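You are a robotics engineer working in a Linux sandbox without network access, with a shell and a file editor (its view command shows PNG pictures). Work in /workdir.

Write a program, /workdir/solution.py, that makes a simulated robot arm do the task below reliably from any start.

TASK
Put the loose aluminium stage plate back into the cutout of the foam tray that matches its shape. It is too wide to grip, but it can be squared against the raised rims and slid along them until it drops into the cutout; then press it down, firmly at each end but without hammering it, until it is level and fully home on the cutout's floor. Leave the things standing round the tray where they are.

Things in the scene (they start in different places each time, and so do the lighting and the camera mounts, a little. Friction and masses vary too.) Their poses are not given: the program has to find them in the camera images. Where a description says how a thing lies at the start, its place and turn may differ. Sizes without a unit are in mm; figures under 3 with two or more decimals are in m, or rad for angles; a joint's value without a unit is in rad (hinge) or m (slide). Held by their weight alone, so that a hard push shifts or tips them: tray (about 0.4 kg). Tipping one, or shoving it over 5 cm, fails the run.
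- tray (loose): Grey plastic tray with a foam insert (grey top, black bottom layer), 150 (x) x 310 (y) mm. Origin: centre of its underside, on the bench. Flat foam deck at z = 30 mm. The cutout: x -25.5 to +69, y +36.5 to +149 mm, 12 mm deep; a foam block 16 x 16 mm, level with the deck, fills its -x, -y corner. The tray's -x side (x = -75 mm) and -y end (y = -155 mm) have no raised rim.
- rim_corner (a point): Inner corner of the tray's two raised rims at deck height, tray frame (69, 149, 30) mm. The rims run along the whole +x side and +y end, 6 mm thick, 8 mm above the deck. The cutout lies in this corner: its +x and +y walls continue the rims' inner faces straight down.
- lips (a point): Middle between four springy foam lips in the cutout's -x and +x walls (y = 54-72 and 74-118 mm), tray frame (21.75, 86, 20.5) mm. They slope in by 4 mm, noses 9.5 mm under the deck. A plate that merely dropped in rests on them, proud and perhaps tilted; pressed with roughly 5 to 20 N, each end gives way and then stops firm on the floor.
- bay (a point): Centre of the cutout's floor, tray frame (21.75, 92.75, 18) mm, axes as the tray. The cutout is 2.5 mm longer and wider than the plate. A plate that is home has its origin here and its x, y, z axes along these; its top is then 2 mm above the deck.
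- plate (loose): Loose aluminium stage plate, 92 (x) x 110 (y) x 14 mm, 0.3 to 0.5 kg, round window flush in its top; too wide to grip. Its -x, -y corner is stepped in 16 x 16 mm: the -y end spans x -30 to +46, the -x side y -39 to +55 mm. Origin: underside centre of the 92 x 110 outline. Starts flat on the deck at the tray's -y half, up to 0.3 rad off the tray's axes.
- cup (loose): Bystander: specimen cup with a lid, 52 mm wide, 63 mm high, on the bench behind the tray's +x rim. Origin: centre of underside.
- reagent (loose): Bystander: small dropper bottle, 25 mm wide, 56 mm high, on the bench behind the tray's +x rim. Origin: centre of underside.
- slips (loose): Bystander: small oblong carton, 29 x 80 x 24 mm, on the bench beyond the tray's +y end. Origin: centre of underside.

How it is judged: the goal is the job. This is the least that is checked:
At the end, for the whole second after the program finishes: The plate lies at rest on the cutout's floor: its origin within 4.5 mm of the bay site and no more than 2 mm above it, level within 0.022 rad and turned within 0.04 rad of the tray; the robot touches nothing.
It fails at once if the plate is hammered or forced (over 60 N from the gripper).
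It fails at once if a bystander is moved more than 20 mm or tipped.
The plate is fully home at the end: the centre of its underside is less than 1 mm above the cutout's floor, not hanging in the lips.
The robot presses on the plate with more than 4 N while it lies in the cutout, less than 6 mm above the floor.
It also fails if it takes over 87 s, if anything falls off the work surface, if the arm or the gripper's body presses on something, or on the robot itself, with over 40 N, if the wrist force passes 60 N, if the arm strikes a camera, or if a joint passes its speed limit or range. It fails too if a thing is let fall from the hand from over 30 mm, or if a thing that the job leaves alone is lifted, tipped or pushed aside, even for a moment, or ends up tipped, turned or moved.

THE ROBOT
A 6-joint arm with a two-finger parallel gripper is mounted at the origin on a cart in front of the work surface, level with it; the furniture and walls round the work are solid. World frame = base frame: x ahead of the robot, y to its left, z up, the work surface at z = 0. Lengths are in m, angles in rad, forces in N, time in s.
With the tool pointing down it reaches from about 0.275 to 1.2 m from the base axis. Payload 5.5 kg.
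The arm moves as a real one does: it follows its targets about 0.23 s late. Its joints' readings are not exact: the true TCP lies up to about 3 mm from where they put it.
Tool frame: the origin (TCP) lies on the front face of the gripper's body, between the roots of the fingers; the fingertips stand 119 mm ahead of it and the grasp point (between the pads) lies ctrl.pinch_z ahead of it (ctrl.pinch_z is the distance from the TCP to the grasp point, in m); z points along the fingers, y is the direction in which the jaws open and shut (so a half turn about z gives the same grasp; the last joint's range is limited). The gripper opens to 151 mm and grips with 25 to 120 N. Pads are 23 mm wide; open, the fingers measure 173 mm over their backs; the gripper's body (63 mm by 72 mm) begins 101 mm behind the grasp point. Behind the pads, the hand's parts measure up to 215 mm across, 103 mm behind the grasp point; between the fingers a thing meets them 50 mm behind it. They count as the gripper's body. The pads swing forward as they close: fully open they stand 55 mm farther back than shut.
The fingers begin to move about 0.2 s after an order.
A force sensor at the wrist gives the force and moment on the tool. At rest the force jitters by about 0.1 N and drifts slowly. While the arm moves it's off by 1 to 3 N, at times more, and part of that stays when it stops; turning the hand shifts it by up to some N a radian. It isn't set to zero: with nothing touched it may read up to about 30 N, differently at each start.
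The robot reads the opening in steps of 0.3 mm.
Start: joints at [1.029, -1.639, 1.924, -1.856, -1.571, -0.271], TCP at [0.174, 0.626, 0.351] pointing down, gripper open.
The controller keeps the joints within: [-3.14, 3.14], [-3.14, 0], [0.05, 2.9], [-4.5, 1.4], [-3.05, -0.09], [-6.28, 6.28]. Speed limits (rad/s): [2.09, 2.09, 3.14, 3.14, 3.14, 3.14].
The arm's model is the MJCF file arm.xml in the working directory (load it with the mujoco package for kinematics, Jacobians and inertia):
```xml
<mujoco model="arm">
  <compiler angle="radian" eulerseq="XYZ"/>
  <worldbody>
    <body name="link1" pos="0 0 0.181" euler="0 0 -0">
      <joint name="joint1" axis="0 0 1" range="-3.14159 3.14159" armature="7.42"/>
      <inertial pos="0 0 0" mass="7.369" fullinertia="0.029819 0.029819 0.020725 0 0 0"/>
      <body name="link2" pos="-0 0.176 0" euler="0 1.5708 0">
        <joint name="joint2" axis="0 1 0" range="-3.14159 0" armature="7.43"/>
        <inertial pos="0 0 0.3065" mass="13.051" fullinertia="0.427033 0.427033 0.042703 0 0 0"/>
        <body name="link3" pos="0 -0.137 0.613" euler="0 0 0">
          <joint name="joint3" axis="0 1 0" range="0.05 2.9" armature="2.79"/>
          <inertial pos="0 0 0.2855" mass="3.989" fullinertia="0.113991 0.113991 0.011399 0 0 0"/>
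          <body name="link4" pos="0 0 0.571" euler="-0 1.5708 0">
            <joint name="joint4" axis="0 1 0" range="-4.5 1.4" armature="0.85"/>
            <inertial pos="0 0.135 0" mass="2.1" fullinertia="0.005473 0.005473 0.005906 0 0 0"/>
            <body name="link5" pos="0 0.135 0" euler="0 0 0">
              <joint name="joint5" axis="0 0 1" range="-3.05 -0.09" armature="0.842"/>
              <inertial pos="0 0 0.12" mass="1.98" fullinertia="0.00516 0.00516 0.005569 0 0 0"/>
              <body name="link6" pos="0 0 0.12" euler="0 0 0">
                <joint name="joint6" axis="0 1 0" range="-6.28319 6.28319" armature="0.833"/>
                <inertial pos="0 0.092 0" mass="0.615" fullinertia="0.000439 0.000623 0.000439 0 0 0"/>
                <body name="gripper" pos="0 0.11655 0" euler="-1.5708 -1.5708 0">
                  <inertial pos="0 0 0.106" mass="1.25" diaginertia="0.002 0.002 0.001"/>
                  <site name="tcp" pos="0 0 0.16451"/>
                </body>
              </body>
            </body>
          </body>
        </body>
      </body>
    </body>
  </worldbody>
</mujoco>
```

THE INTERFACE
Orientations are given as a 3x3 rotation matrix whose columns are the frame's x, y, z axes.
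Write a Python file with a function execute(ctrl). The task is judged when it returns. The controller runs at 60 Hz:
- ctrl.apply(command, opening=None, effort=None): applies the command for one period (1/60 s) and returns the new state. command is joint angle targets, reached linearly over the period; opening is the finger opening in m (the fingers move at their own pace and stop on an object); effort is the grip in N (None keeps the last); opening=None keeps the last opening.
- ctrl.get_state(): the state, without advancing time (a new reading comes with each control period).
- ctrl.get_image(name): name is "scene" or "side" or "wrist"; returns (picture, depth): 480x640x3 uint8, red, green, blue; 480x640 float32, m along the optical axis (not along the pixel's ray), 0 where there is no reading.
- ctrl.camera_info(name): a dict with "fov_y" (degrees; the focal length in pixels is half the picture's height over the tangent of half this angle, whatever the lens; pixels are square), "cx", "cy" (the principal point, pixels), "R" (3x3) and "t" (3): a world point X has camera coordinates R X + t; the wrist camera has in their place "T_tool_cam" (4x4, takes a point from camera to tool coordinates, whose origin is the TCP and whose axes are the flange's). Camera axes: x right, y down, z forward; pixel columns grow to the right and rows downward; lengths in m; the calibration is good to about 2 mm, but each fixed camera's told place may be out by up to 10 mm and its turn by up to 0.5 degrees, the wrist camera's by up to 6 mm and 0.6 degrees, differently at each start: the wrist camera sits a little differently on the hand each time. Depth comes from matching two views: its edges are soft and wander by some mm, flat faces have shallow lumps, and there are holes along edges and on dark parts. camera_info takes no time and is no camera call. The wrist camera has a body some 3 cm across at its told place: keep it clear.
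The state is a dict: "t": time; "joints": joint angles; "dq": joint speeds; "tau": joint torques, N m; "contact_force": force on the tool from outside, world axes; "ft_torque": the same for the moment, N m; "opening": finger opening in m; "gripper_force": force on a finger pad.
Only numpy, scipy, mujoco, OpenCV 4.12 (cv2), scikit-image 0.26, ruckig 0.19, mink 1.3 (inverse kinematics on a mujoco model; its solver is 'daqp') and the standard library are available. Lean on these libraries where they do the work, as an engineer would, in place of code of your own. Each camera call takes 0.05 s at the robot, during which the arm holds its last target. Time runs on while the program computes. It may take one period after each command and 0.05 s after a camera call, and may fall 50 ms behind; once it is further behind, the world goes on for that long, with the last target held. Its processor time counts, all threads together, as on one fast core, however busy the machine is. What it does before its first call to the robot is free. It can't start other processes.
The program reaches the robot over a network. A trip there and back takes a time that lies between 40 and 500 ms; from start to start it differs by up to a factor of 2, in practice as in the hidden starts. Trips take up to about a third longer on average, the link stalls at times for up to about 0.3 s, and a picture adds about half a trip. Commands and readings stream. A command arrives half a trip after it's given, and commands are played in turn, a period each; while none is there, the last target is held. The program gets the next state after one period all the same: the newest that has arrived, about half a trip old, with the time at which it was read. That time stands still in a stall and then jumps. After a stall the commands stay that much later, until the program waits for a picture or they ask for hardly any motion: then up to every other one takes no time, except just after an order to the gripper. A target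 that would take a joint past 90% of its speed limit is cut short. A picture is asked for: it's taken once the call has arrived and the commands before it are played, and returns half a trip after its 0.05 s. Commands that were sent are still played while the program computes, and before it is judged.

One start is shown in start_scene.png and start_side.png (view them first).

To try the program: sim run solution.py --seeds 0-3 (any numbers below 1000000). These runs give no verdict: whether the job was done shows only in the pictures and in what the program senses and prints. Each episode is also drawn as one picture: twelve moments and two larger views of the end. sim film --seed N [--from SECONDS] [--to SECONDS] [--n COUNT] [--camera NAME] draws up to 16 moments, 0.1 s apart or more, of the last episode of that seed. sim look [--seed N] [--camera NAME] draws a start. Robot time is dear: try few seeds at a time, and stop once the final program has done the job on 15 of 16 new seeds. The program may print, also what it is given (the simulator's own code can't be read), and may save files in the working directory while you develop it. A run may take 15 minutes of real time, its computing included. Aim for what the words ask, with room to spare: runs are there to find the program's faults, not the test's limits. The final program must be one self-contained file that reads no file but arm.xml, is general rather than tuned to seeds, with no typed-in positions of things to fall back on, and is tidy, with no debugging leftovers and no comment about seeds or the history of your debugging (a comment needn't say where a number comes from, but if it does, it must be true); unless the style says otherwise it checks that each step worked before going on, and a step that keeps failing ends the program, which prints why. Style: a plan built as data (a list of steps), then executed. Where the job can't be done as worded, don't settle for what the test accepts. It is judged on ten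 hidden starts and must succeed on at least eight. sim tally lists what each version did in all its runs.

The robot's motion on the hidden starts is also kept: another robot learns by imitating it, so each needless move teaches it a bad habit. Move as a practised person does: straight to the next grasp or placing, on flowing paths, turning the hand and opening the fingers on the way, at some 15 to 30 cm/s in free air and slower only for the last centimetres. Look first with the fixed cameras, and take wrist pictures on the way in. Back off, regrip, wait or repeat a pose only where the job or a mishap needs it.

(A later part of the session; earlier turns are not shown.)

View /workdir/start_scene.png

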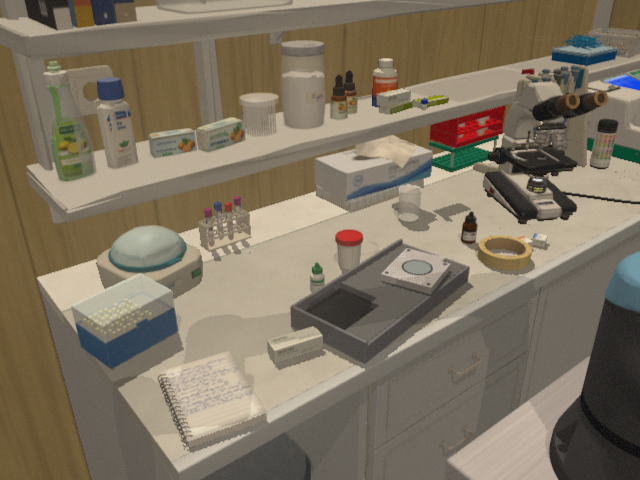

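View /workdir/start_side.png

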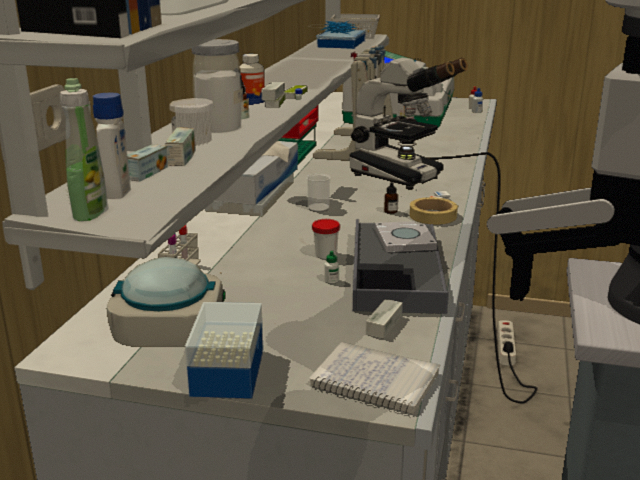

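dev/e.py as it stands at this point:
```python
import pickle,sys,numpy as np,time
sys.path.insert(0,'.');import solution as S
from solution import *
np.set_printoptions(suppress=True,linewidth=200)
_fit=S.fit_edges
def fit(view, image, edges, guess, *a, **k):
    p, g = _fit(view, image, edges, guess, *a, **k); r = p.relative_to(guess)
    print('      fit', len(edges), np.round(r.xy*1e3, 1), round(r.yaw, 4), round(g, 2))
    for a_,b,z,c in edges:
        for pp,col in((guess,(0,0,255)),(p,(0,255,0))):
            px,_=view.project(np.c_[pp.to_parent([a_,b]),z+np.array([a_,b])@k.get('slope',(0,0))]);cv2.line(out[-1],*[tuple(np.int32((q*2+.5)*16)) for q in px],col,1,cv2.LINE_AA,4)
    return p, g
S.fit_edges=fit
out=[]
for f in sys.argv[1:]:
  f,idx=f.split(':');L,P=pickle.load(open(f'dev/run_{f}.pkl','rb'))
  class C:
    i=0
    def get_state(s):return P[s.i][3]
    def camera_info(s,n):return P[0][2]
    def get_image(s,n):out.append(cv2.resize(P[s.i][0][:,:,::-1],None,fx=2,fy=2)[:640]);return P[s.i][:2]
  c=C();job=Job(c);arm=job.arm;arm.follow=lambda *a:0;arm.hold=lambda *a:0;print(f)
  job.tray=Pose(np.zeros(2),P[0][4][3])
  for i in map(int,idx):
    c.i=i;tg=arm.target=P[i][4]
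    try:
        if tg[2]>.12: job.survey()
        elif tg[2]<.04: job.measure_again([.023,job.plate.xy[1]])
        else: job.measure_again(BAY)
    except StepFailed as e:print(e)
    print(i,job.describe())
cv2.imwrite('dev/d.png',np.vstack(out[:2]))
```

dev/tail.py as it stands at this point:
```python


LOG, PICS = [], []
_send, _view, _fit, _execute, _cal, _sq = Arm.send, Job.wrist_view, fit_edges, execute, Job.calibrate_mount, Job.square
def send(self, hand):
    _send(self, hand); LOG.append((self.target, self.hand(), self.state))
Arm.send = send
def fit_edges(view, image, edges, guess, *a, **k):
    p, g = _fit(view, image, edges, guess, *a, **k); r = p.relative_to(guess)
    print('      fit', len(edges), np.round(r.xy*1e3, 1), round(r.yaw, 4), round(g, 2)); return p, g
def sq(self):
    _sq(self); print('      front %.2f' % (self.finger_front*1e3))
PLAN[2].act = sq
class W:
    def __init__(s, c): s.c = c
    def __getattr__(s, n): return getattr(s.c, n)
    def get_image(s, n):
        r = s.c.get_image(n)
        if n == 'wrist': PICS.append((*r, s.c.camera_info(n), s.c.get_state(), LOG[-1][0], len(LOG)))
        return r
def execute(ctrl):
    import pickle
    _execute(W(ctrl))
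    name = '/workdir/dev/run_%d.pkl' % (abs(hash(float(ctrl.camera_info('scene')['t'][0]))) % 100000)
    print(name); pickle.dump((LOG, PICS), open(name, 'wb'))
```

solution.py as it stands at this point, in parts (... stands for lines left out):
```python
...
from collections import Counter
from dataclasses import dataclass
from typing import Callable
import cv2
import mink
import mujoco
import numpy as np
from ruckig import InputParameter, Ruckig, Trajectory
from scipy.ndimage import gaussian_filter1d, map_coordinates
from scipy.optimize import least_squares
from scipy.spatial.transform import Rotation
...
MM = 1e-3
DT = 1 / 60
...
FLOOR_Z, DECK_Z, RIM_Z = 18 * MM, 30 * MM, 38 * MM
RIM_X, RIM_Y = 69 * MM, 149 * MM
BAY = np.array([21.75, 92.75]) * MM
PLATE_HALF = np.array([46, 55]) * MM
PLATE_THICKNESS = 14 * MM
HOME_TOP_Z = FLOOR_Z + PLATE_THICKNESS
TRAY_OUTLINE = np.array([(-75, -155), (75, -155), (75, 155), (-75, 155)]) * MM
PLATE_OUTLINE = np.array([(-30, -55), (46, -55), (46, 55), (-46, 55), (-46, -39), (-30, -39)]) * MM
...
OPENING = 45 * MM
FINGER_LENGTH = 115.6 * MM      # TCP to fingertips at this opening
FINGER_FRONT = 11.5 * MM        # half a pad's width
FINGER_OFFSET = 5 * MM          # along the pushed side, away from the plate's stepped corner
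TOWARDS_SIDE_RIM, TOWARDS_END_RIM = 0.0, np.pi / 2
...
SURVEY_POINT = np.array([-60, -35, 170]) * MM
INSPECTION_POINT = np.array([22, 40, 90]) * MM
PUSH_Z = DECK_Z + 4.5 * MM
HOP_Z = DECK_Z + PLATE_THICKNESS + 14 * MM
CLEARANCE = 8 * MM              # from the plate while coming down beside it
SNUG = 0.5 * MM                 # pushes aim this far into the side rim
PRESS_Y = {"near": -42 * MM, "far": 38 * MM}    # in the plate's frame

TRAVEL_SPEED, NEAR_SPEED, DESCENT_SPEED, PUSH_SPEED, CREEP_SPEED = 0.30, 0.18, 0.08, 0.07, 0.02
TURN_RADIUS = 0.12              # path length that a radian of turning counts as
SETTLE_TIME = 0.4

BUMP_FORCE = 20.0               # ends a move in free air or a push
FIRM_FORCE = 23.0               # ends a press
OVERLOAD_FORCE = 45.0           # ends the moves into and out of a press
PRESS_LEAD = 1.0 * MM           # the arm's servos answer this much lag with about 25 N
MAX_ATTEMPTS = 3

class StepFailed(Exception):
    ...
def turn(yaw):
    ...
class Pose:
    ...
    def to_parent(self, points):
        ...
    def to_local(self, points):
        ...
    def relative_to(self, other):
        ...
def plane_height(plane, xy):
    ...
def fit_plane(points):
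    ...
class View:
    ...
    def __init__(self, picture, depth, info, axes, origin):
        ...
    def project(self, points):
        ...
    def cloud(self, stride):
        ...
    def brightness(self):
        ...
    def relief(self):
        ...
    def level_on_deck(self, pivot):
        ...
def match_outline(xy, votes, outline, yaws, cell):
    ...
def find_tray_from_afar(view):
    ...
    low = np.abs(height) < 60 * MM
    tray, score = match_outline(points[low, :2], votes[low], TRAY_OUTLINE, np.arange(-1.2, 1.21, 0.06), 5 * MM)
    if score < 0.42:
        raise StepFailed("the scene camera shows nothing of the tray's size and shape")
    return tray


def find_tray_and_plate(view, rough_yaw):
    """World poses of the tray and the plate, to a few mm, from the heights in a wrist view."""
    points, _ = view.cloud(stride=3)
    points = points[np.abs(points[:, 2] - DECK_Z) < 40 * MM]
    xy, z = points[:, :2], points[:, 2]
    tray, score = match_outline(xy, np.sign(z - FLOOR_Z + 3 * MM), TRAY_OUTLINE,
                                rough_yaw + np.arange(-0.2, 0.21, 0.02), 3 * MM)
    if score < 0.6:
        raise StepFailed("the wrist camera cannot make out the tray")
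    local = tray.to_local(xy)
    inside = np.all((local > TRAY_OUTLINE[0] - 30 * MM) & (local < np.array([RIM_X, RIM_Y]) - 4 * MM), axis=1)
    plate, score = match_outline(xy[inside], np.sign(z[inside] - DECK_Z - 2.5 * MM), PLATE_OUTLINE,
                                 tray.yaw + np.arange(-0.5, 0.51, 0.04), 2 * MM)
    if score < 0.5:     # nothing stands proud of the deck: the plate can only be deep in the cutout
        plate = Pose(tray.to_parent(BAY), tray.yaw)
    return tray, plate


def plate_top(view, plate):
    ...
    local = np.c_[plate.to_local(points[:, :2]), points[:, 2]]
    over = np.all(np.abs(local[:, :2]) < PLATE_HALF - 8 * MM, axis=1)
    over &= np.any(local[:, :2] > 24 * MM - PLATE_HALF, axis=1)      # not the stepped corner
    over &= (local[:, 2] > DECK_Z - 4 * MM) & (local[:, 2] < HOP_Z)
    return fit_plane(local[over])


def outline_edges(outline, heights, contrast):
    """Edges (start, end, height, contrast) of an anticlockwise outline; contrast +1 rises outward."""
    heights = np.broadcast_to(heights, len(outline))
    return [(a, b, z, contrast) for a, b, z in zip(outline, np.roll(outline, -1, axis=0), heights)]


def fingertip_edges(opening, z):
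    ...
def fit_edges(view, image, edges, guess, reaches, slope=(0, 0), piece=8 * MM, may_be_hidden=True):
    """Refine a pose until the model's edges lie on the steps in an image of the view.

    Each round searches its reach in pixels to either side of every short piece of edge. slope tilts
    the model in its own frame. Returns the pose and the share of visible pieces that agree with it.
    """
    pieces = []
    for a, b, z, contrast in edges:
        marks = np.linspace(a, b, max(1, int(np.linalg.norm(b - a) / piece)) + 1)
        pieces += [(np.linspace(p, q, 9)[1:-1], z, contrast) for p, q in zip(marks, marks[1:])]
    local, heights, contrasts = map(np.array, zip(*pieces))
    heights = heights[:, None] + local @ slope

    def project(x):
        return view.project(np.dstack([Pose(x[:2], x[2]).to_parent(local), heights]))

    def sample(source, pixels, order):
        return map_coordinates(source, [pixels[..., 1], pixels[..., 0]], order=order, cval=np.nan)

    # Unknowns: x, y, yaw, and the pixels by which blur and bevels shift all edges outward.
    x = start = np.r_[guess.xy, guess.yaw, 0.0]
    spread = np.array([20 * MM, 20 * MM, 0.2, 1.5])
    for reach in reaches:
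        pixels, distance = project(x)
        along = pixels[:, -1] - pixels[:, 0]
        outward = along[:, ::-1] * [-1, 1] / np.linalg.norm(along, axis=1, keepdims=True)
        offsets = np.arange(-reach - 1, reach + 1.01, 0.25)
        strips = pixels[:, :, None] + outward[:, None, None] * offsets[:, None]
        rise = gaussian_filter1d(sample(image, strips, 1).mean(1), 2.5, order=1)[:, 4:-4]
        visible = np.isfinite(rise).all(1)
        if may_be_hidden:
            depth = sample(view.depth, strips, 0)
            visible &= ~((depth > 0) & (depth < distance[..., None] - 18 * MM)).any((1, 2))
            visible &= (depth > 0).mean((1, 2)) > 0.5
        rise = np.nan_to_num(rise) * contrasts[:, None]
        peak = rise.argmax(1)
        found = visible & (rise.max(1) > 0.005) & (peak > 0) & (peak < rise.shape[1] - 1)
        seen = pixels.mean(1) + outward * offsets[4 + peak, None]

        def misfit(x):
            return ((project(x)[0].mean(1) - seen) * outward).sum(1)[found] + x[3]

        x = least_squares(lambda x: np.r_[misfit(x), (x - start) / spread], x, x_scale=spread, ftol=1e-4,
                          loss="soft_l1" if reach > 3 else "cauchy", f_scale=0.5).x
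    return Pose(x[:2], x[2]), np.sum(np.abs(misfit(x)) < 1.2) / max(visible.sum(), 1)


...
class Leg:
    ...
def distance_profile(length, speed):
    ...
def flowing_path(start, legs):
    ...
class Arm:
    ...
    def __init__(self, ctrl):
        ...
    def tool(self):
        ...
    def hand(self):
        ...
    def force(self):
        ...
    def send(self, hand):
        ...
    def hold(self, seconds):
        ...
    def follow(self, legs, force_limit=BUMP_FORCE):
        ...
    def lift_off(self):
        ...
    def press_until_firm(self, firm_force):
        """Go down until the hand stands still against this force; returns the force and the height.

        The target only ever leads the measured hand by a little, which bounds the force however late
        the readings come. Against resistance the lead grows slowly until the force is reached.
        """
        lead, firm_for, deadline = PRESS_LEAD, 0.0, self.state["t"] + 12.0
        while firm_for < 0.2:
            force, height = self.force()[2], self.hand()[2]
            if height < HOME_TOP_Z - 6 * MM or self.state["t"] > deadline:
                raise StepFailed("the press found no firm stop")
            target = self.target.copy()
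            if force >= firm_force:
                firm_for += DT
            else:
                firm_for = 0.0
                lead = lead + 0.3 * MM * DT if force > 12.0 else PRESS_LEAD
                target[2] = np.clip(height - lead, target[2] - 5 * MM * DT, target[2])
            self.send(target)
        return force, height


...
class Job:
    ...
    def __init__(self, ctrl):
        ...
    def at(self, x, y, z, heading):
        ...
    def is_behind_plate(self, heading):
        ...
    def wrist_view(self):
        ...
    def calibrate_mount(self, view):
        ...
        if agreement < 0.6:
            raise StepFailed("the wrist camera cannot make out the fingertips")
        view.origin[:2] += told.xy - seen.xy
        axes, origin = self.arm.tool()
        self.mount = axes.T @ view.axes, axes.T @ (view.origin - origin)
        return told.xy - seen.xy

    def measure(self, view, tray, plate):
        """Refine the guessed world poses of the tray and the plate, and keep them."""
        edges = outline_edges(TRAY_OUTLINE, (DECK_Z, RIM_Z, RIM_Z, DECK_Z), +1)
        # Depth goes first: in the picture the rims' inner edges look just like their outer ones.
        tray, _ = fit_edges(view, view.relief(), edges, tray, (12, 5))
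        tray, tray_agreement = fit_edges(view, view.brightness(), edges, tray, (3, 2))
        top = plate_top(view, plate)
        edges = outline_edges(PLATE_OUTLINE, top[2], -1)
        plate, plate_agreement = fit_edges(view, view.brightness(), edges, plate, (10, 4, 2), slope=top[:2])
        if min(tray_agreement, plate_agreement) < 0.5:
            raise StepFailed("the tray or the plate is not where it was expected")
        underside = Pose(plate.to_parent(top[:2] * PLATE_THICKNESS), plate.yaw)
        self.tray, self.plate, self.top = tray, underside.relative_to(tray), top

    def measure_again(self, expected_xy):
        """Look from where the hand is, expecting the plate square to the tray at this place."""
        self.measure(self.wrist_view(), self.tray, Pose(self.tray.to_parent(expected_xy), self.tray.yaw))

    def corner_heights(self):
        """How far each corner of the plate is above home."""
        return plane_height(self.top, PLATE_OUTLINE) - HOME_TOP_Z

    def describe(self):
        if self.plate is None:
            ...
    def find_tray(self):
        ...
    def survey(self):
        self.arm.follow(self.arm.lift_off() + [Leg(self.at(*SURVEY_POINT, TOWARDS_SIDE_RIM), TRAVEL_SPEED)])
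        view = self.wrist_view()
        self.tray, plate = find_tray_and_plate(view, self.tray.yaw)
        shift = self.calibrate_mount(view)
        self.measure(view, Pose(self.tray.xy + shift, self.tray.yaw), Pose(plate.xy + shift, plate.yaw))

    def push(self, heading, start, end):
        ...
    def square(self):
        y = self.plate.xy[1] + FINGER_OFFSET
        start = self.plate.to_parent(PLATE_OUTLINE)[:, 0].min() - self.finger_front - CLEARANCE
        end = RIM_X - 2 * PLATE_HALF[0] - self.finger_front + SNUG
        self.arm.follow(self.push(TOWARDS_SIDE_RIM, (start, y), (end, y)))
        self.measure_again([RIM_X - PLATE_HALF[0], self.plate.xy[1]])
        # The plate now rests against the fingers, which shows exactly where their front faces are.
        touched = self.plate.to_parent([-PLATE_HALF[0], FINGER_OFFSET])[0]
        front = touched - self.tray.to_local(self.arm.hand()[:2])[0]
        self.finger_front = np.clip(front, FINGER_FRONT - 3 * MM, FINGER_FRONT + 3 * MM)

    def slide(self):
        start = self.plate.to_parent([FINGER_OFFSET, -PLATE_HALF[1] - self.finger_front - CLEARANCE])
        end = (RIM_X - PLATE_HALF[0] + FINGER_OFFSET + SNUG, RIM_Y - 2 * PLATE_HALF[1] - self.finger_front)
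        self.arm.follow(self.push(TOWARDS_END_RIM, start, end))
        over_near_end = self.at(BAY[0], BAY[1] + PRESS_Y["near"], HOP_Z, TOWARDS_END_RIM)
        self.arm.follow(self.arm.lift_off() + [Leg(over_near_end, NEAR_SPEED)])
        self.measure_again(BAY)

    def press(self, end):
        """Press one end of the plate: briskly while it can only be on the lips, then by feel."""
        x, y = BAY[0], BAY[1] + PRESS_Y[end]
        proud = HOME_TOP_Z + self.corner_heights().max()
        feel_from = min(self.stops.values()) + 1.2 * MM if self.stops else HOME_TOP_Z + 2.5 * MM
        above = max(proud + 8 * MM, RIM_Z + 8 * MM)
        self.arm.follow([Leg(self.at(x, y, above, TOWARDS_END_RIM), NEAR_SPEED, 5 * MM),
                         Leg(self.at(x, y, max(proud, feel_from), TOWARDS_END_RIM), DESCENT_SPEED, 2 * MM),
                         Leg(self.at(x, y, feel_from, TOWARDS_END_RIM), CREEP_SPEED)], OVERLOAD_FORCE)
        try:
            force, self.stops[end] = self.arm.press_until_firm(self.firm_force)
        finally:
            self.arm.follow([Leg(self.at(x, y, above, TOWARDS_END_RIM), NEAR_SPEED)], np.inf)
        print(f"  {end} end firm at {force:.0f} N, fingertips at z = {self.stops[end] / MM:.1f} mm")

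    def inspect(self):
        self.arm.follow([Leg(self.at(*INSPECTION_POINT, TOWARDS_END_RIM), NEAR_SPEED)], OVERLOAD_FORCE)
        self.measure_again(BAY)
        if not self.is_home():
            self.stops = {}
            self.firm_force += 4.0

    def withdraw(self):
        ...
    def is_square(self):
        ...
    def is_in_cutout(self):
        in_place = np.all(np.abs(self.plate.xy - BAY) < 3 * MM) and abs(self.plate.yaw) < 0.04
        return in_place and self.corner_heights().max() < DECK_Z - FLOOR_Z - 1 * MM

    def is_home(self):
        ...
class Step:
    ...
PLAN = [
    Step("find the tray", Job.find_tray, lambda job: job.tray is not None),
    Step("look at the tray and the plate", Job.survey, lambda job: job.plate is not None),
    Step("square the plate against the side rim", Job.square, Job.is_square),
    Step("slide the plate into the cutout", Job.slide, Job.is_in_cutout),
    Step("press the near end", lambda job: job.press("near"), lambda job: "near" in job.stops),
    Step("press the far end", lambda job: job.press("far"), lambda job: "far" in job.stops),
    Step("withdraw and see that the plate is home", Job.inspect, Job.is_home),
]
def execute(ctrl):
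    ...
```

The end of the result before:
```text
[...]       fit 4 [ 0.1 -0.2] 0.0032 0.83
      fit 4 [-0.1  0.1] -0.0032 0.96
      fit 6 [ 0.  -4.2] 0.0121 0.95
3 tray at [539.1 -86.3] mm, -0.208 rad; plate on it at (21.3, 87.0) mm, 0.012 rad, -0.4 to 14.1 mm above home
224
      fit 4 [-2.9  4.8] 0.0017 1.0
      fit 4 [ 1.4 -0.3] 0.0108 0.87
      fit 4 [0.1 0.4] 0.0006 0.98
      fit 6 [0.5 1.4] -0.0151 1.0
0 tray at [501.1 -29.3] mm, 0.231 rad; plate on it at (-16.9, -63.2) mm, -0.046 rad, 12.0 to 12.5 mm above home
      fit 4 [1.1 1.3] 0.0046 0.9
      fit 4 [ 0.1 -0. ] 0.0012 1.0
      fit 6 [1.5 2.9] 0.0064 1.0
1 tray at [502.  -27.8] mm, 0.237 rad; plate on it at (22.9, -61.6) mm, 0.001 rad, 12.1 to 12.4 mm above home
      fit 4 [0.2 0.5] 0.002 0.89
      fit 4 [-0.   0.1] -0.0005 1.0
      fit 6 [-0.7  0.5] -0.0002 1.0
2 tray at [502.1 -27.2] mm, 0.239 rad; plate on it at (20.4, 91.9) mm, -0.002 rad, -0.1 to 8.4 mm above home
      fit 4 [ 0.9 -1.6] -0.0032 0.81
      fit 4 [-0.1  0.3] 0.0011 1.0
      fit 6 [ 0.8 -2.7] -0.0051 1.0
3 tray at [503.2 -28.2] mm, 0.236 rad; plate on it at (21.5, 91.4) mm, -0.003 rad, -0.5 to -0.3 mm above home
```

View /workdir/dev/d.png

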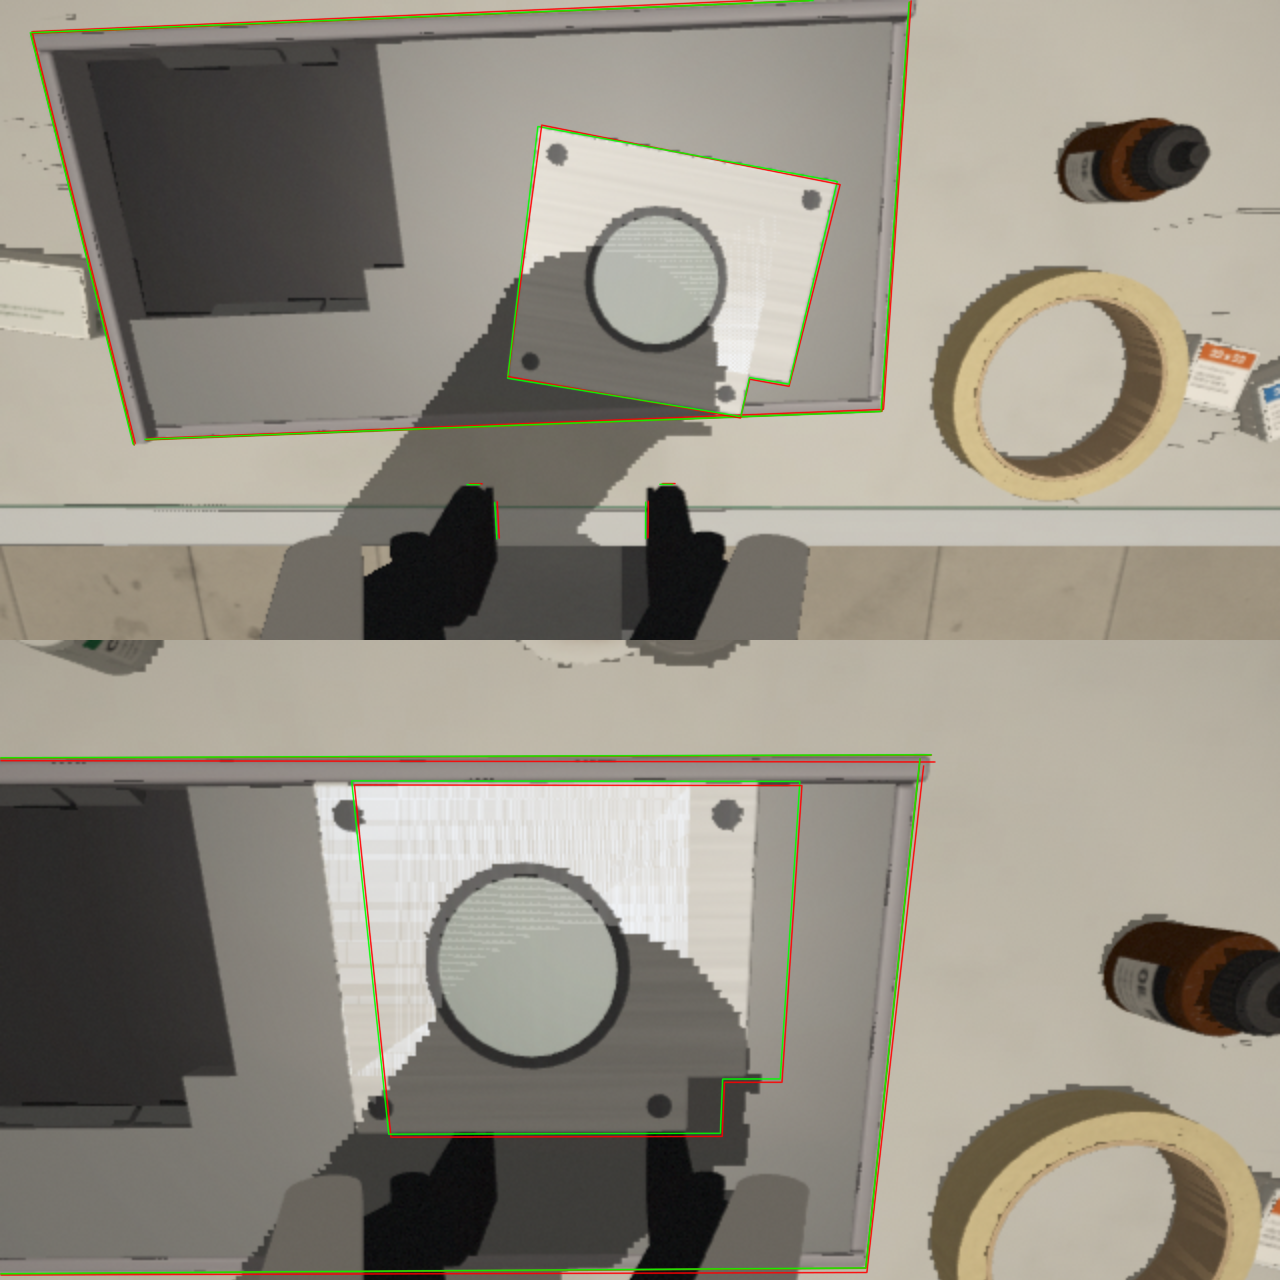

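```bash
cd /workdir; python - <<'E'
s=open('solution.py').read()
def rep(a,b):
    global s
    assert s.count(a)==1,a
    s=s.replace(a,b)
def between(a,b,new):
    global s
    i=s.index(a);j=s.index(b,i);s=s[:i]+new+s[j:]
between("def find_tray_and_plate","def outline_edges","")
rep('''    Returns''','''    Returns''') if 0 else None
rep('''the model in its own frame. Returns the pose and the share of visible pieces that agree with it.
''','''the model in its own frame. Returns the pose and the share of visible pieces that agree with it,
    among the edges along x or those along y, whichever is less.
''')
rep('''    return Pose(x[:2], x[2]), np.sum(np.abs(misfit(x)) < 1.2) / max(visible.sum(), 1)
''','''    agrees = found.copy()
    agrees[found] = np.abs(misfit(x)) < 1.2
    along_x = np.ptp(local[..., 0], axis=1) > np.ptp(local[..., 1], axis=1)
    return Pose(x[:2], x[2]), min(agrees[kind].sum() / max(visible[kind].sum(), 1) for kind in (along_x, ~along_x))


def find_tray_from_above(view, rough_yaw):
    """Tray pose, to a few mm, from the heights in a wrist view of all of it."""
    points, _ = view.cloud(stride=3)
    points = points[np.abs(points[:, 2] - DECK_Z) < 40 * MM]
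    tray, score = match_outline(points[:, :2], np.sign(points[:, 2] - FLOOR_Z + 3 * MM), TRAY_OUTLINE,
                                rough_yaw + np.arange(-0.2, 0.21, 0.02), 3 * MM)
    if score < 0.6:
        raise StepFailed("the wrist camera cannot make out the tray")
    return tray


def measure_tray(view, guess):
    """Exact tray pose. Depth goes first: in the picture the rims' inner edges look like their outer ones."""
    edges = outline_edges(TRAY_OUTLINE, (DECK_Z, RIM_Z, RIM_Z, DECK_Z), +1)
    tray, _ = fit_edges(view, view.relief(), edges, guess, (12, 5))
    tray, agreement = fit_edges(view, view.brightness(), edges, tray, (3, 2))
    if agreement < 0.4:
        raise StepFailed("the tray is not where it was expected")
    return tray


def measure_plate(view, tray):
    """Pose of the plate's underside in the tray's frame, and the plane of its top in its own frame.

    The plate is looked for where something stands proud of the deck, and in the cutout.
    """
    points, _ = view.cloud(stride=3)
    xy, z = tray.to_local(points[:, :2]), points[:, 2]
    within_rims = np.all((xy > TRAY_OUTLINE[0] - 30 * MM) & (xy < np.array([RIM_X, RIM_Y]) - 3 * MM), axis=1)
    xy, z = xy[within_rims & (z < HOP_Z)], z[within_rims & (z < HOP_Z)]
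    proud, score = match_outline(xy, np.sign(z - DECK_Z - 3 * MM), PLATE_OUTLINE, np.arange(-0.48, 0.5, 0.04), 2 * MM)

    fits = []
    for guess in [Pose(BAY, 0.0)] + [proud] * bool(score > 0.3):
        local = guess.to_local(xy)
        over = np.all(np.abs(local) < PLATE_HALF - 8 * MM, axis=1) & (z > DECK_Z - 4 * MM)
        over &= np.any(local > 24 * MM - PLATE_HALF, axis=1)      # not the stepped corner
        if over.sum() < 500:
            continue
        top = fit_plane(np.c_[local, z][over])
        face, agreement = fit_edges(view, view.brightness(), outline_edges(PLATE_OUTLINE, top[2], -1),
                                    Pose(tray.to_parent(guess.xy), tray.yaw + guess.yaw), (10, 4, 2), top[:2])
        underside = Pose(face.to_parent(top[:2] * PLATE_THICKNESS), face.yaw)
        fits.append((agreement, underside.relative_to(tray), top))
    agreement, plate, top = max(fits, key=lambda fit: fit[0], default=(0, None, None))
    if agreement < 0.4:
        raise StepFailed("the wrist camera cannot make out the plate")
    return plate, top
''')
between("    def measure(self","    def corner_heights",'''    def measure(self, view):
        self.tray = measure_tray(view, self.tray)
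        self.plate, self.top = measure_plate(view, self.tray)

''')
rep('''        self.tray, plate = find_tray_and_plate(view, self.tray.yaw)
        shift = self.calibrate_mount(view)
        self.measure(view, Pose(self.tray.xy + shift, self.tray.yaw), Pose(plate.xy + shift, plate.yaw))
''','''        self.tray = find_tray_from_above(view, self.tray.yaw)
        self.tray.xy += self.calibrate_mount(view)
        self.measure(view)
''')
rep("self.measure_again([RIM_X - PLATE_HALF[0], self.plate.xy[1]])","self.measure(self.wrist_view())")
s=s.replace("self.measure_again(BAY)","self.measure(self.wrist_view())")
rep("        y = self.plate.xy[1] + FINGER_OFFSET\n","        y = self.plate.to_parent([-PLATE_HALF[0], FINGER_OFFSET])[1]\n")
open('solution.py','w').write(s)
E
sed -i 's/job.measure_again(.*/job.measure(job.wrist_view())/' dev/e.py
python dev/e.py 14816:0123 44192:0123 20544:0 24992:014   224:0123 | grep -v 'fit 4'
```

View /workdir/dev/d.png

```text
14816
the tray is not where it was expected
0 plate not measured
      fit 6 [2.8 0.5] -0.0032 0.95
1 tray at [539.1 -86.5] mm, -0.209 rad; plate on it at (22.6, -59.3) mm, -0.003 rad, 12.0 to 12.3 mm above home
      fit 6 [-0.1 -4. ] 0.0125 0.88
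      fit 6 [0.4 6.8] 0.0123 0.31
2 tray at [539.  -86.2] mm, -0.208 rad; plate on it at (21.3, 87.2) mm, 0.012 rad, -0.5 to 14.1 mm above home
      fit 6 [-0.  -4.2] 0.012 0.88
      fit 6 [0.6 5.6] 0.0131 0.59
3 tray at [539.1 -86.3] mm, -0.208 rad; plate on it at (21.3, 87.0) mm, 0.012 rad, -0.4 to 14.1 mm above home
44192
      fit 6 [0.4 0.9] -0.0048 1.0
0 tray at [476.5 -70. ] mm, 0.038 rad; plate on it at (-18.3, -65.4) mm, -0.205 rad, 11.9 to 12.3 mm above home
      fit 6 [ 3.1 -0.4] -0.0016 0.95
1 tray at [477.5 -69.1] mm, 0.043 rad; plate on it at (22.7, -56.2) mm, -0.002 rad, 12.2 to 12.5 mm above home
      fit 6 [-0.8 -0.5] -0.0008 1.0
      fit 6 [0.4 1.4] -0.0004 1.0
2 tray at [477.  -68.5] mm, 0.043 rad; plate on it at (20.4, 92.0) mm, -0.001 rad, 2.9 to 8.9 mm above home
      fit 6 [-0.2 -0.6] 0.0003 1.0
3 tray at [477.5 -69. ] mm, 0.044 rad; plate on it at (21.6, 92.2) mm, 0.000 rad, -0.4 to -0.2 mm above home
20544
      fit 6 [ 0. -1.] 0.0165 0.88
0 tray at [557.6 -67.3] mm, -0.242 rad; plate on it at (-3.6, -43.9) mm, 0.136 rad, 12.0 to 12.3 mm above home
24992
      fit 6 [-0.2  0.3] -0.0358 1.0
0 tray at [565.6   2.6] mm, -0.207 rad; plate on it at (-7.9, -68.2) mm, -0.196 rad, 12.0 to 12.5 mm above home
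      fit 6 [ 1.8 -0.1] -0.0017 1.0
1 tray at [565.2   3.1] mm, -0.207 rad; plate on it at (21.6, -59.1) mm, -0.002 rad, 12.2 to 12.3 mm above home
      fit 6 [-2.3  0.8] 0.0137 1.0
      fit 6 [3.1 3.9] 0.0135 1.0
4 tray at [565.3   3.5] mm, -0.208 rad; plate on it at (17.5, 93.3) mm, 0.014 rad, -0.7 to 14.1 mm above home
224
      fit 6 [0.4 1.3] -0.0064 1.0
0 tray at [501.1 -29.3] mm, 0.231 rad; plate on it at (-16.9, -63.2) mm, -0.046 rad, 11.9 to 12.5 mm above home
      fit 6 [ 1.5 -0.2] 0.0006 1.0
1 tray at [502.  -27.8] mm, 0.237 rad; plate on it at (22.9, -61.6) mm, 0.001 rad, 12.1 to 12.3 mm above home
      fit 6 [-0.8 -0.1] -0.0022 1.0
      fit 6 [0.1 2.8] -0.0012 1.0
2 tray at [502.1 -27.2] mm, 0.239 rad; plate on it at (20.4, 92.0) mm, -0.002 rad, -0.2 to 8.3 mm above home
      fit 6 [-0.2 -1.4] -0.0026 1.0
3 tray at [503.2 -28.2] mm, 0.236 rad; plate on it at (21.5, 91.4) mm, -0.003 rad, -0.5 to -0.3 mm above home
```

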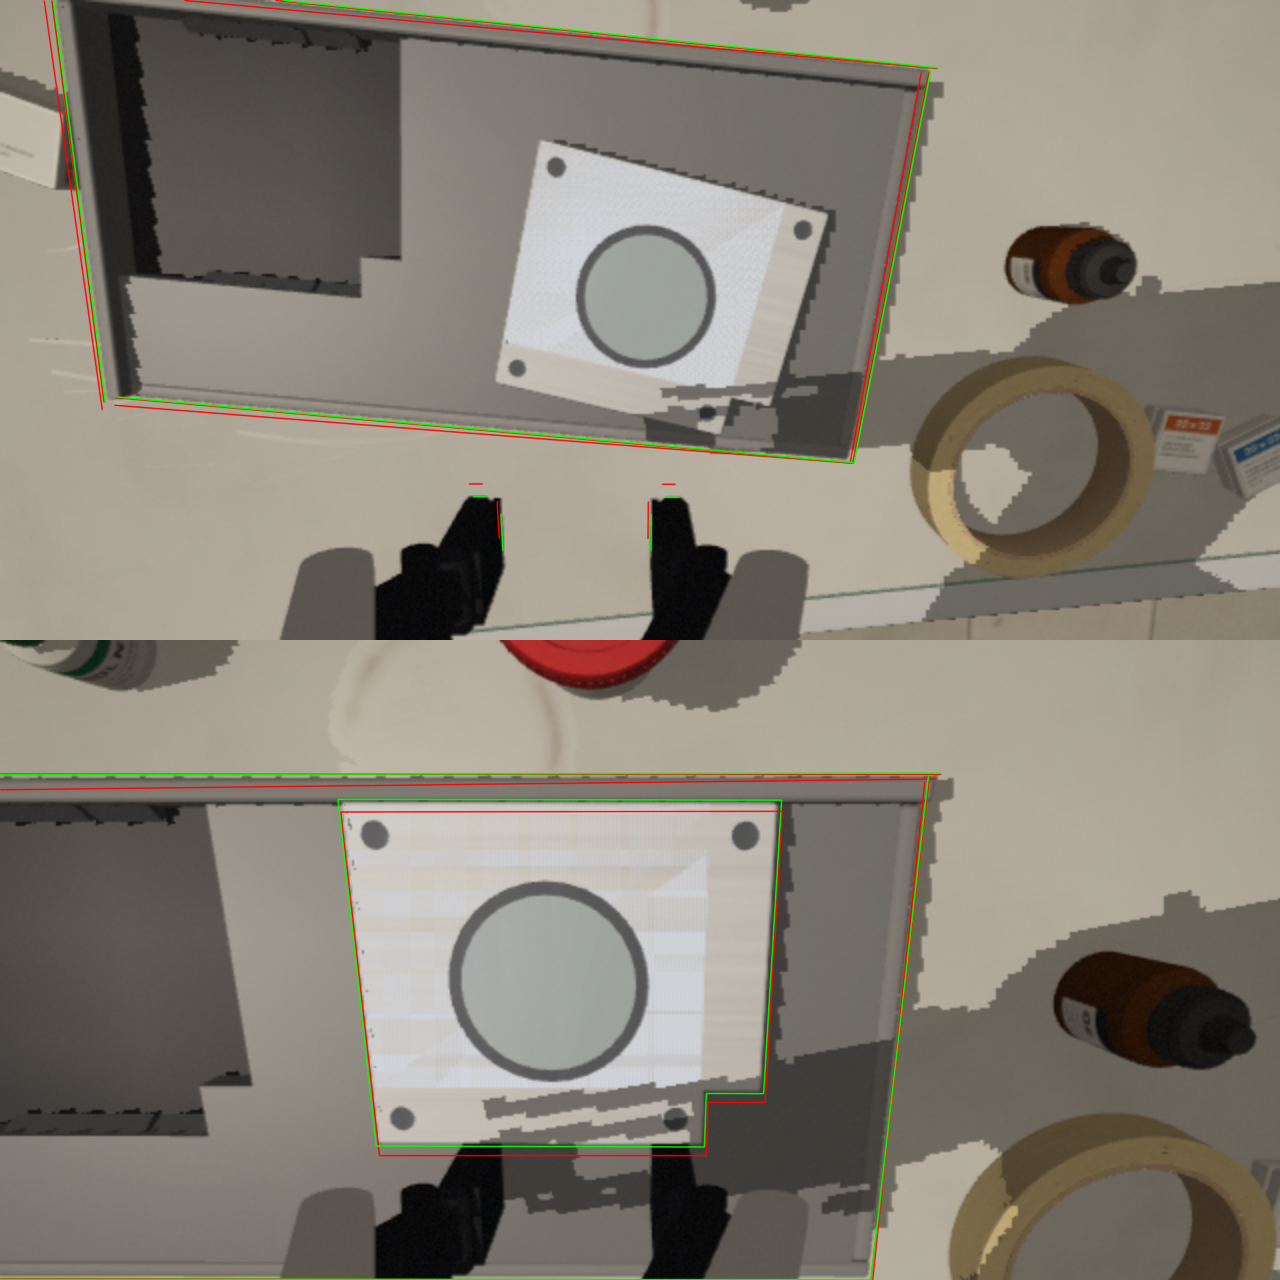

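```bash
cd /workdir; python - <<'E'
s=open('solution.py').read()
def rep(a,b):
    global s
    assert s.count(a)==1,a
    s=s.replace(a,b)
rep('''Exact tray pose. Depth goes first: in the picture the rims' inner edges look like their outer ones.''','''Exact tray pose, from the step in depth round it, which shadows cannot hide.''')
rep('''    tray, _ = fit_edges(view, view.relief(), edges, guess, (12, 5))
    tray, agreement = fit_edges(view, view.brightness(), edges, tray, (3, 2))
''','''    tray, agreement = fit_edges(view, view.relief(), edges, guess, (12, 5, 5))
''')
rep('''        self.arm.follow(self.push(TOWARDS_END_RIM, start, end))
''','''        self.arm.follow(self.push(TOWARDS_END_RIM, start, end))
        self.arm.hold(ARM_LAG)
''')
rep("SETTLE_TIME = 0.4\n","ARM_LAG, SETTLE_TIME = 0.23, 0.4\n")
rep('''        feel_from = min(self.stops.values()) + 1.2 * MM if self.stops else HOME_TOP_Z + 2.5 * MM
''','''        if self.stops:
            feel_from = min(self.stops.values()) + 1.2 * MM
        elif proud > DECK_Z + PLATE_THICKNESS - 1 * MM:     # this end could still land on the deck
            feel_from = proud + 2 * MM
        else:
            feel_from = HOME_TOP_Z + 2.5 * MM
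''')
rep('''            force, self.stops[end] = self.arm.press_until_firm(self.firm_force)
''','''            force, height = self.arm.press_until_firm(self.firm_force)
''')
rep('''        print(f"  {end} end firm at {force:.0f} N, fingertips at z = {self.stops[end] / MM:.1f} mm")
''','''        if height > HOME_TOP_Z + 8 * MM:
            raise StepFailed("the plate has caught on the edge of the cutout")
        self.stops[end] = height
        print(f"        {end} end firm at {force:.0f} N, fingertips at z = {height / MM:.1f} mm")
''')
rep('''        in_place = np.all(np.abs(self.plate.xy - BAY) < 3 * MM) and abs(self.plate.yaw) < 0.04
        return in_place and self.corner_heights().max() < DECK_Z - FLOOR_Z - 1 * MM
''','''        """Whether the plate lies in the cutout, or tilted into it and clear of its edges."""
        dropped = self.corner_heights().max() < DECK_Z - FLOOR_Z - 1 * MM
        slack = 3.5 * MM if dropped else 1.25 * MM
        return np.all(np.abs(self.plate.xy - BAY) < slack) and abs(self.plate.yaw) < 0.04
''')
rep("self.state[\"t\"] + 12.0","self.state[\"t\"] + 20.0")
open('solution.py','w').write(s)
E
sed -i "s/print('      front %.2f' % (self.finger_front\*1e3))/print('      front %.2f roll %.4f' % (self.finger_front*1e3, self.plate.yaw+self.tray.yaw-self.arm.hand()[3]))/" dev/tail.py
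cat solution.py dev/tail.py > trial.py; sim run trial.py --seeds 0,2,4,5
```

```text
seed 0: ran (26.54 s, 0.39 s of it while the program computed)
  peaks (forces smoothed over 0.04 s; joint_speed as a share of its limit): {'wrist_N': 27.54, 'joint_speed': 0.44}
  printed:
      0.0 s find the tray: ok, plate not measured
          fit 4 [-3.6 -0.6] 0.0074 1.0
          fit 4 [1.  0.7] -0.0019 0.81
          fit 6 [ 0.7 -0.6] -0.0234 1.0
      4.1 s look at the tray and the plate: ok, tray at [557.7 -67.8] mm, -0.242 rad; plate on it at (-3.7, -43.5) mm, 0.137 rad, 12.0 to 12.4 mm above home
          fit 4 [0.9 0.9] 0.0031 0.78
          fit 6 [ 2.6 -0.4] 0.0021 1.0
          front 12.16 roll 0.0052
      7.3 s square the plate against the side rim: ok, tray at [558.7 -67.2] mm, -0.239 rad; plate on it at (23.0, -50.1) mm, 0.002 rad, 12.2 to 12.2 mm above home
          fit 4 [0.3 0.8] 0.0018 0.93
          fit 6 [-0.6  0.2] -0.0015 1.0
          fit 6 [1.4 3. ] -0.0019 1.0
     14.2 s slide the plate into the cutout: ok, tray at [559.1 -66.4] mm, -0.237 rad; plate on it at (20.2, 92.3) mm, -0.001 rad, -0.1 to 10.3 mm above home
            near end firm at 25 N, fingertips at z = 31.3 mm
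     19.1 s press the near end: ok, tray at [559.1 -66.4] mm, -0.237 rad; plate on it at (20.2, 92.3) mm, -0.001 rad, -0.1 to 10.3 mm above home
            far end firm at 25 N, fingertips at z = 31.4 mm
     23.4 s press the far end: ok, tray at [559.1 -66.4] mm, -0.237 rad; plate on it at (20.2, 92.3) mm, -0.001 rad, -0.1 to 10.3 mm above home
          fit 4 [ 0.5 -2. ] 0.0009 0.76
          fit 6 [-0.5  0.4] -0.0018 1.0
     25.1 s withdraw and see that the plate is home: ok, tray at [559.2 -68.5] mm, -0.236 rad; plate on it at (21.3, 93.2) mm, -0.002 rad, -0.6 to -0.1 mm above home
    The plate is home.
    /workdir/dev/run_20544.pkl
seed 2: ran (27.17 s, 0.67 s of it while the program computed)
  peaks (forces smoothed over 0.04 s; joint_speed as a share of its limit): {'wrist_N': 28.0, 'joint_speed': 0.44}
  printed:
      0.0 s find the tray: ok, plate not measured
          fit 4 [-3.9 -1. ] -0.0018 1.0
          fit 4 [1.4 0. ] -0.0114 0.83
          fit 6 [ 0. -0.] 0.0174 0.96
      4.3 s look at the tray and the plate: ok, tray at [538.1 -87.9] mm, -0.211 rad; plate on it at (-14.0, -63.9) mm, -0.143 rad, 11.9 to 12.2 mm above home
          fit 4 [0.8 1.6] 0.002 0.83
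          fit 6 [2.2 1.4] -0.0031 0.86
          front 11.77 roll -0.0012
      7.7 s square the plate against the side rim: ok, tray at [539.2 -86.5] mm, -0.209 rad; plate on it at (22.6, -59.2) mm, -0.003 rad, 12.1 to 12.1 mm above home
          fit 4 [0.1 0.5] 0.0057 0.83
          fit 6 [-0.5  0.3] -0.0083 1.0
          fit 6 [2.1 3. ] -0.0086 1.0
     14.9 s slide the plate into the cutout: ok, tray at [539.4 -86.1] mm, -0.204 rad; plate on it at (20.3, 92.5) mm, -0.008 rad, -0.1 to 9.8 mm above home
            near end firm at 25 N, fingertips at z = 31.3 mm
     19.9 s press the near end: ok, tray at [539.4 -86.1] mm, -0.204 rad; plate on it at (20.3, 92.5) mm, -0.008 rad, -0.1 to 9.8 mm above home
            far end firm at 25 N, fingertips at z = 31.3 mm
     24.0 s press the far end: ok, tray at [539.4 -86.1] mm, -0.204 rad; plate on it at (20.3, 92.5) mm, -0.008 rad, -0.1 to 9.8 mm above home
          fit 4 [ 0.2 -1. ] -0.0032 0.88
          fit 6 [-0.3  0.4] -0.0016 1.0
     25.6 s withdraw and see that the plate is home: ok, tray at [539.5 -87.1] mm, -0.207 rad; plate on it at (21.4, 93.1) mm, -0.002 rad, -0.5 to -0.2 mm above home
    The plate is home.
    /workdir/dev/run_14816.pkl
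seed 4: ran (26.62 s, 0.55 s of it while the program computed)
  peaks (forces smoothed over 0.04 s; joint_speed as a share of its limit): {'wrist_N': 30.39, 'joint_speed': 0.44}
  printed:
      0.0 s find the tray: ok, plate not measured
          fit 4 [-0.1  0.7] 0.0087 1.0
          fit 4 [0.6 0.3] -0.0057 0.86
          fit 6 [-0.3  1.7] -0.0373 1.0
      4.0 s look at the tray and the plate: ok, tray at [565.7   2.5] mm, -0.206 rad; plate on it at (-8.2, -68.1) mm, -0.197 rad, 12.0 to 12.4 mm above home
          fit 4 [0.7 0.5] 0.006 0.94
          fit 6 [1.7 0.9] 0.0014 1.0
          front 12.52 roll 0.0074
      7.3 s square the plate against the side rim: ok, tray at [566.4   2.9] mm, -0.200 rad; plate on it at (23.2, -58.9) mm, 0.001 rad, 12.2 to 12.3 mm above home
          fit 4 [0.1 0.3] 0.0005 0.89
          fit 6 [-0.4  0.6] 0.0019 1.0
          fit 6 [-0.2  3.1] 0.0023 1.0
     14.5 s slide the plate into the cutout: ok, tray at [566.6   3.1] mm, -0.199 rad; plate on it at (20.8, 92.5) mm, 0.002 rad, 0.1 to 9.6 mm above home
            near end firm at 25 N, fingertips at z = 31.3 mm
     19.4 s press the near end: ok, tray at [566.6   3.1] mm, -0.199 rad; plate on it at (20.8, 92.5) mm, 0.002 rad, 0.1 to 9.6 mm above home
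            far end firm at 26 N, fingertips at z = 31.4 mm
     23.4 s press the far end: ok, tray at [566.6   3.1] mm, -0.199 rad; plate on it at (20.8, 92.5) mm, 0.002 rad, 0.1 to 9.6 mm above home
          fit 4 [ 0.5 -0.7] 0.0008 0.88
          fit 6 [0.2 0.1] -0.0004 1.0
     25.1 s withdraw and see that the plate is home: ok, tray at [567.    2.3] mm, -0.198 rad; plate on it at (21.9, 92.9) mm, -0.000 rad, -0.4 to -0.2 mm above home
    The plate is home.
    /workdir/dev/run_24992.pkl
seed 5: ran (27.06 s, 0.43 s of it while the program computed)
  peaks (forces smoothed over 0.04 s; joint_speed as a share of its limit): {'wrist_N': 29.44, 'joint_speed': 0.44}
  printed:
      0.0 s find the tray: ok, plate not measured
          fit 4 [ 3.6 -0.9] -0.0012 1.0
          fit 4 [ 0.5 -0.7] 0.0241 0.78
          fit 6 [1.5 1.6] 0.007 0.92
      4.2 s look at the tray and the plate: ok, tray at [489.4 -11.4] mm, -0.116 rad; plate on it at (-18.8, -67.2) mm, -0.273 rad, 11.9 to 12.5 mm above home
          fit 4 [1.4 1.4] 0.005 0.83
          fit 6 [ 2.3 -0.3] -0.0051 1.0
          front 12.58 roll -0.0002
      7.6 s square the plate against the side rim: ok, tray at [490.9 -10.2] mm, -0.111 rad; plate on it at (22.8, -55.3) mm, -0.005 rad, 12.1 to 12.4 mm above home
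          fit 4 [-0.4  1.1] 0.0019 0.93
          fit 6 [-0.7 -0.2] -0.004 1.0
          fit 6 [1.2 3.1] -0.0039 1.0
     14.7 s slide the plate into the cutout: ok, tray at [490.6  -9. ] mm, -0.109 rad; plate on it at (20.4, 91.9) mm, -0.004 rad, 0.0 to 9.2 mm above home
            near end firm at 25 N, fingertips at z = 31.1 mm
     19.7 s press the near end: ok, tray at [490.6  -9. ] mm, -0.109 rad; plate on it at (20.4, 91.9) mm, -0.004 rad, 0.0 to 9.2 mm above home
            far end firm at 26 N, fingertips at z = 31.2 mm
     23.9 s press the far end: ok, tray at [490.6  -9. ] mm, -0.109 rad; plate on it at (20.4, 91.9) mm, -0.004 rad, 0.0 to 9.2 mm above home
          fit 4 [ 0.1 -1. ] -0.0013 0.94
          fit 6 [-0.  -0.5] -0.0016 1.0
     25.6 s withdraw and see that the plate is home: ok, tray at [490.6 -10. ] mm, -0.110 rad; plate on it at (21.7, 92.3) mm, -0.002 rad, -0.4 to -0.4 mm above home
    The plate is home.
    /workdir/dev/run_87200.pkl
seed 0 drawn, picture: /workdir/pics/film_31_0.png
seed 2 drawn, picture: /workdir/pics/film_31_2.png
seed 4 drawn, picture: /workdir/pics/film_31_4.png
seed 5 drawn, picture: /workdir/pics/film_31_5.png
4 run
```

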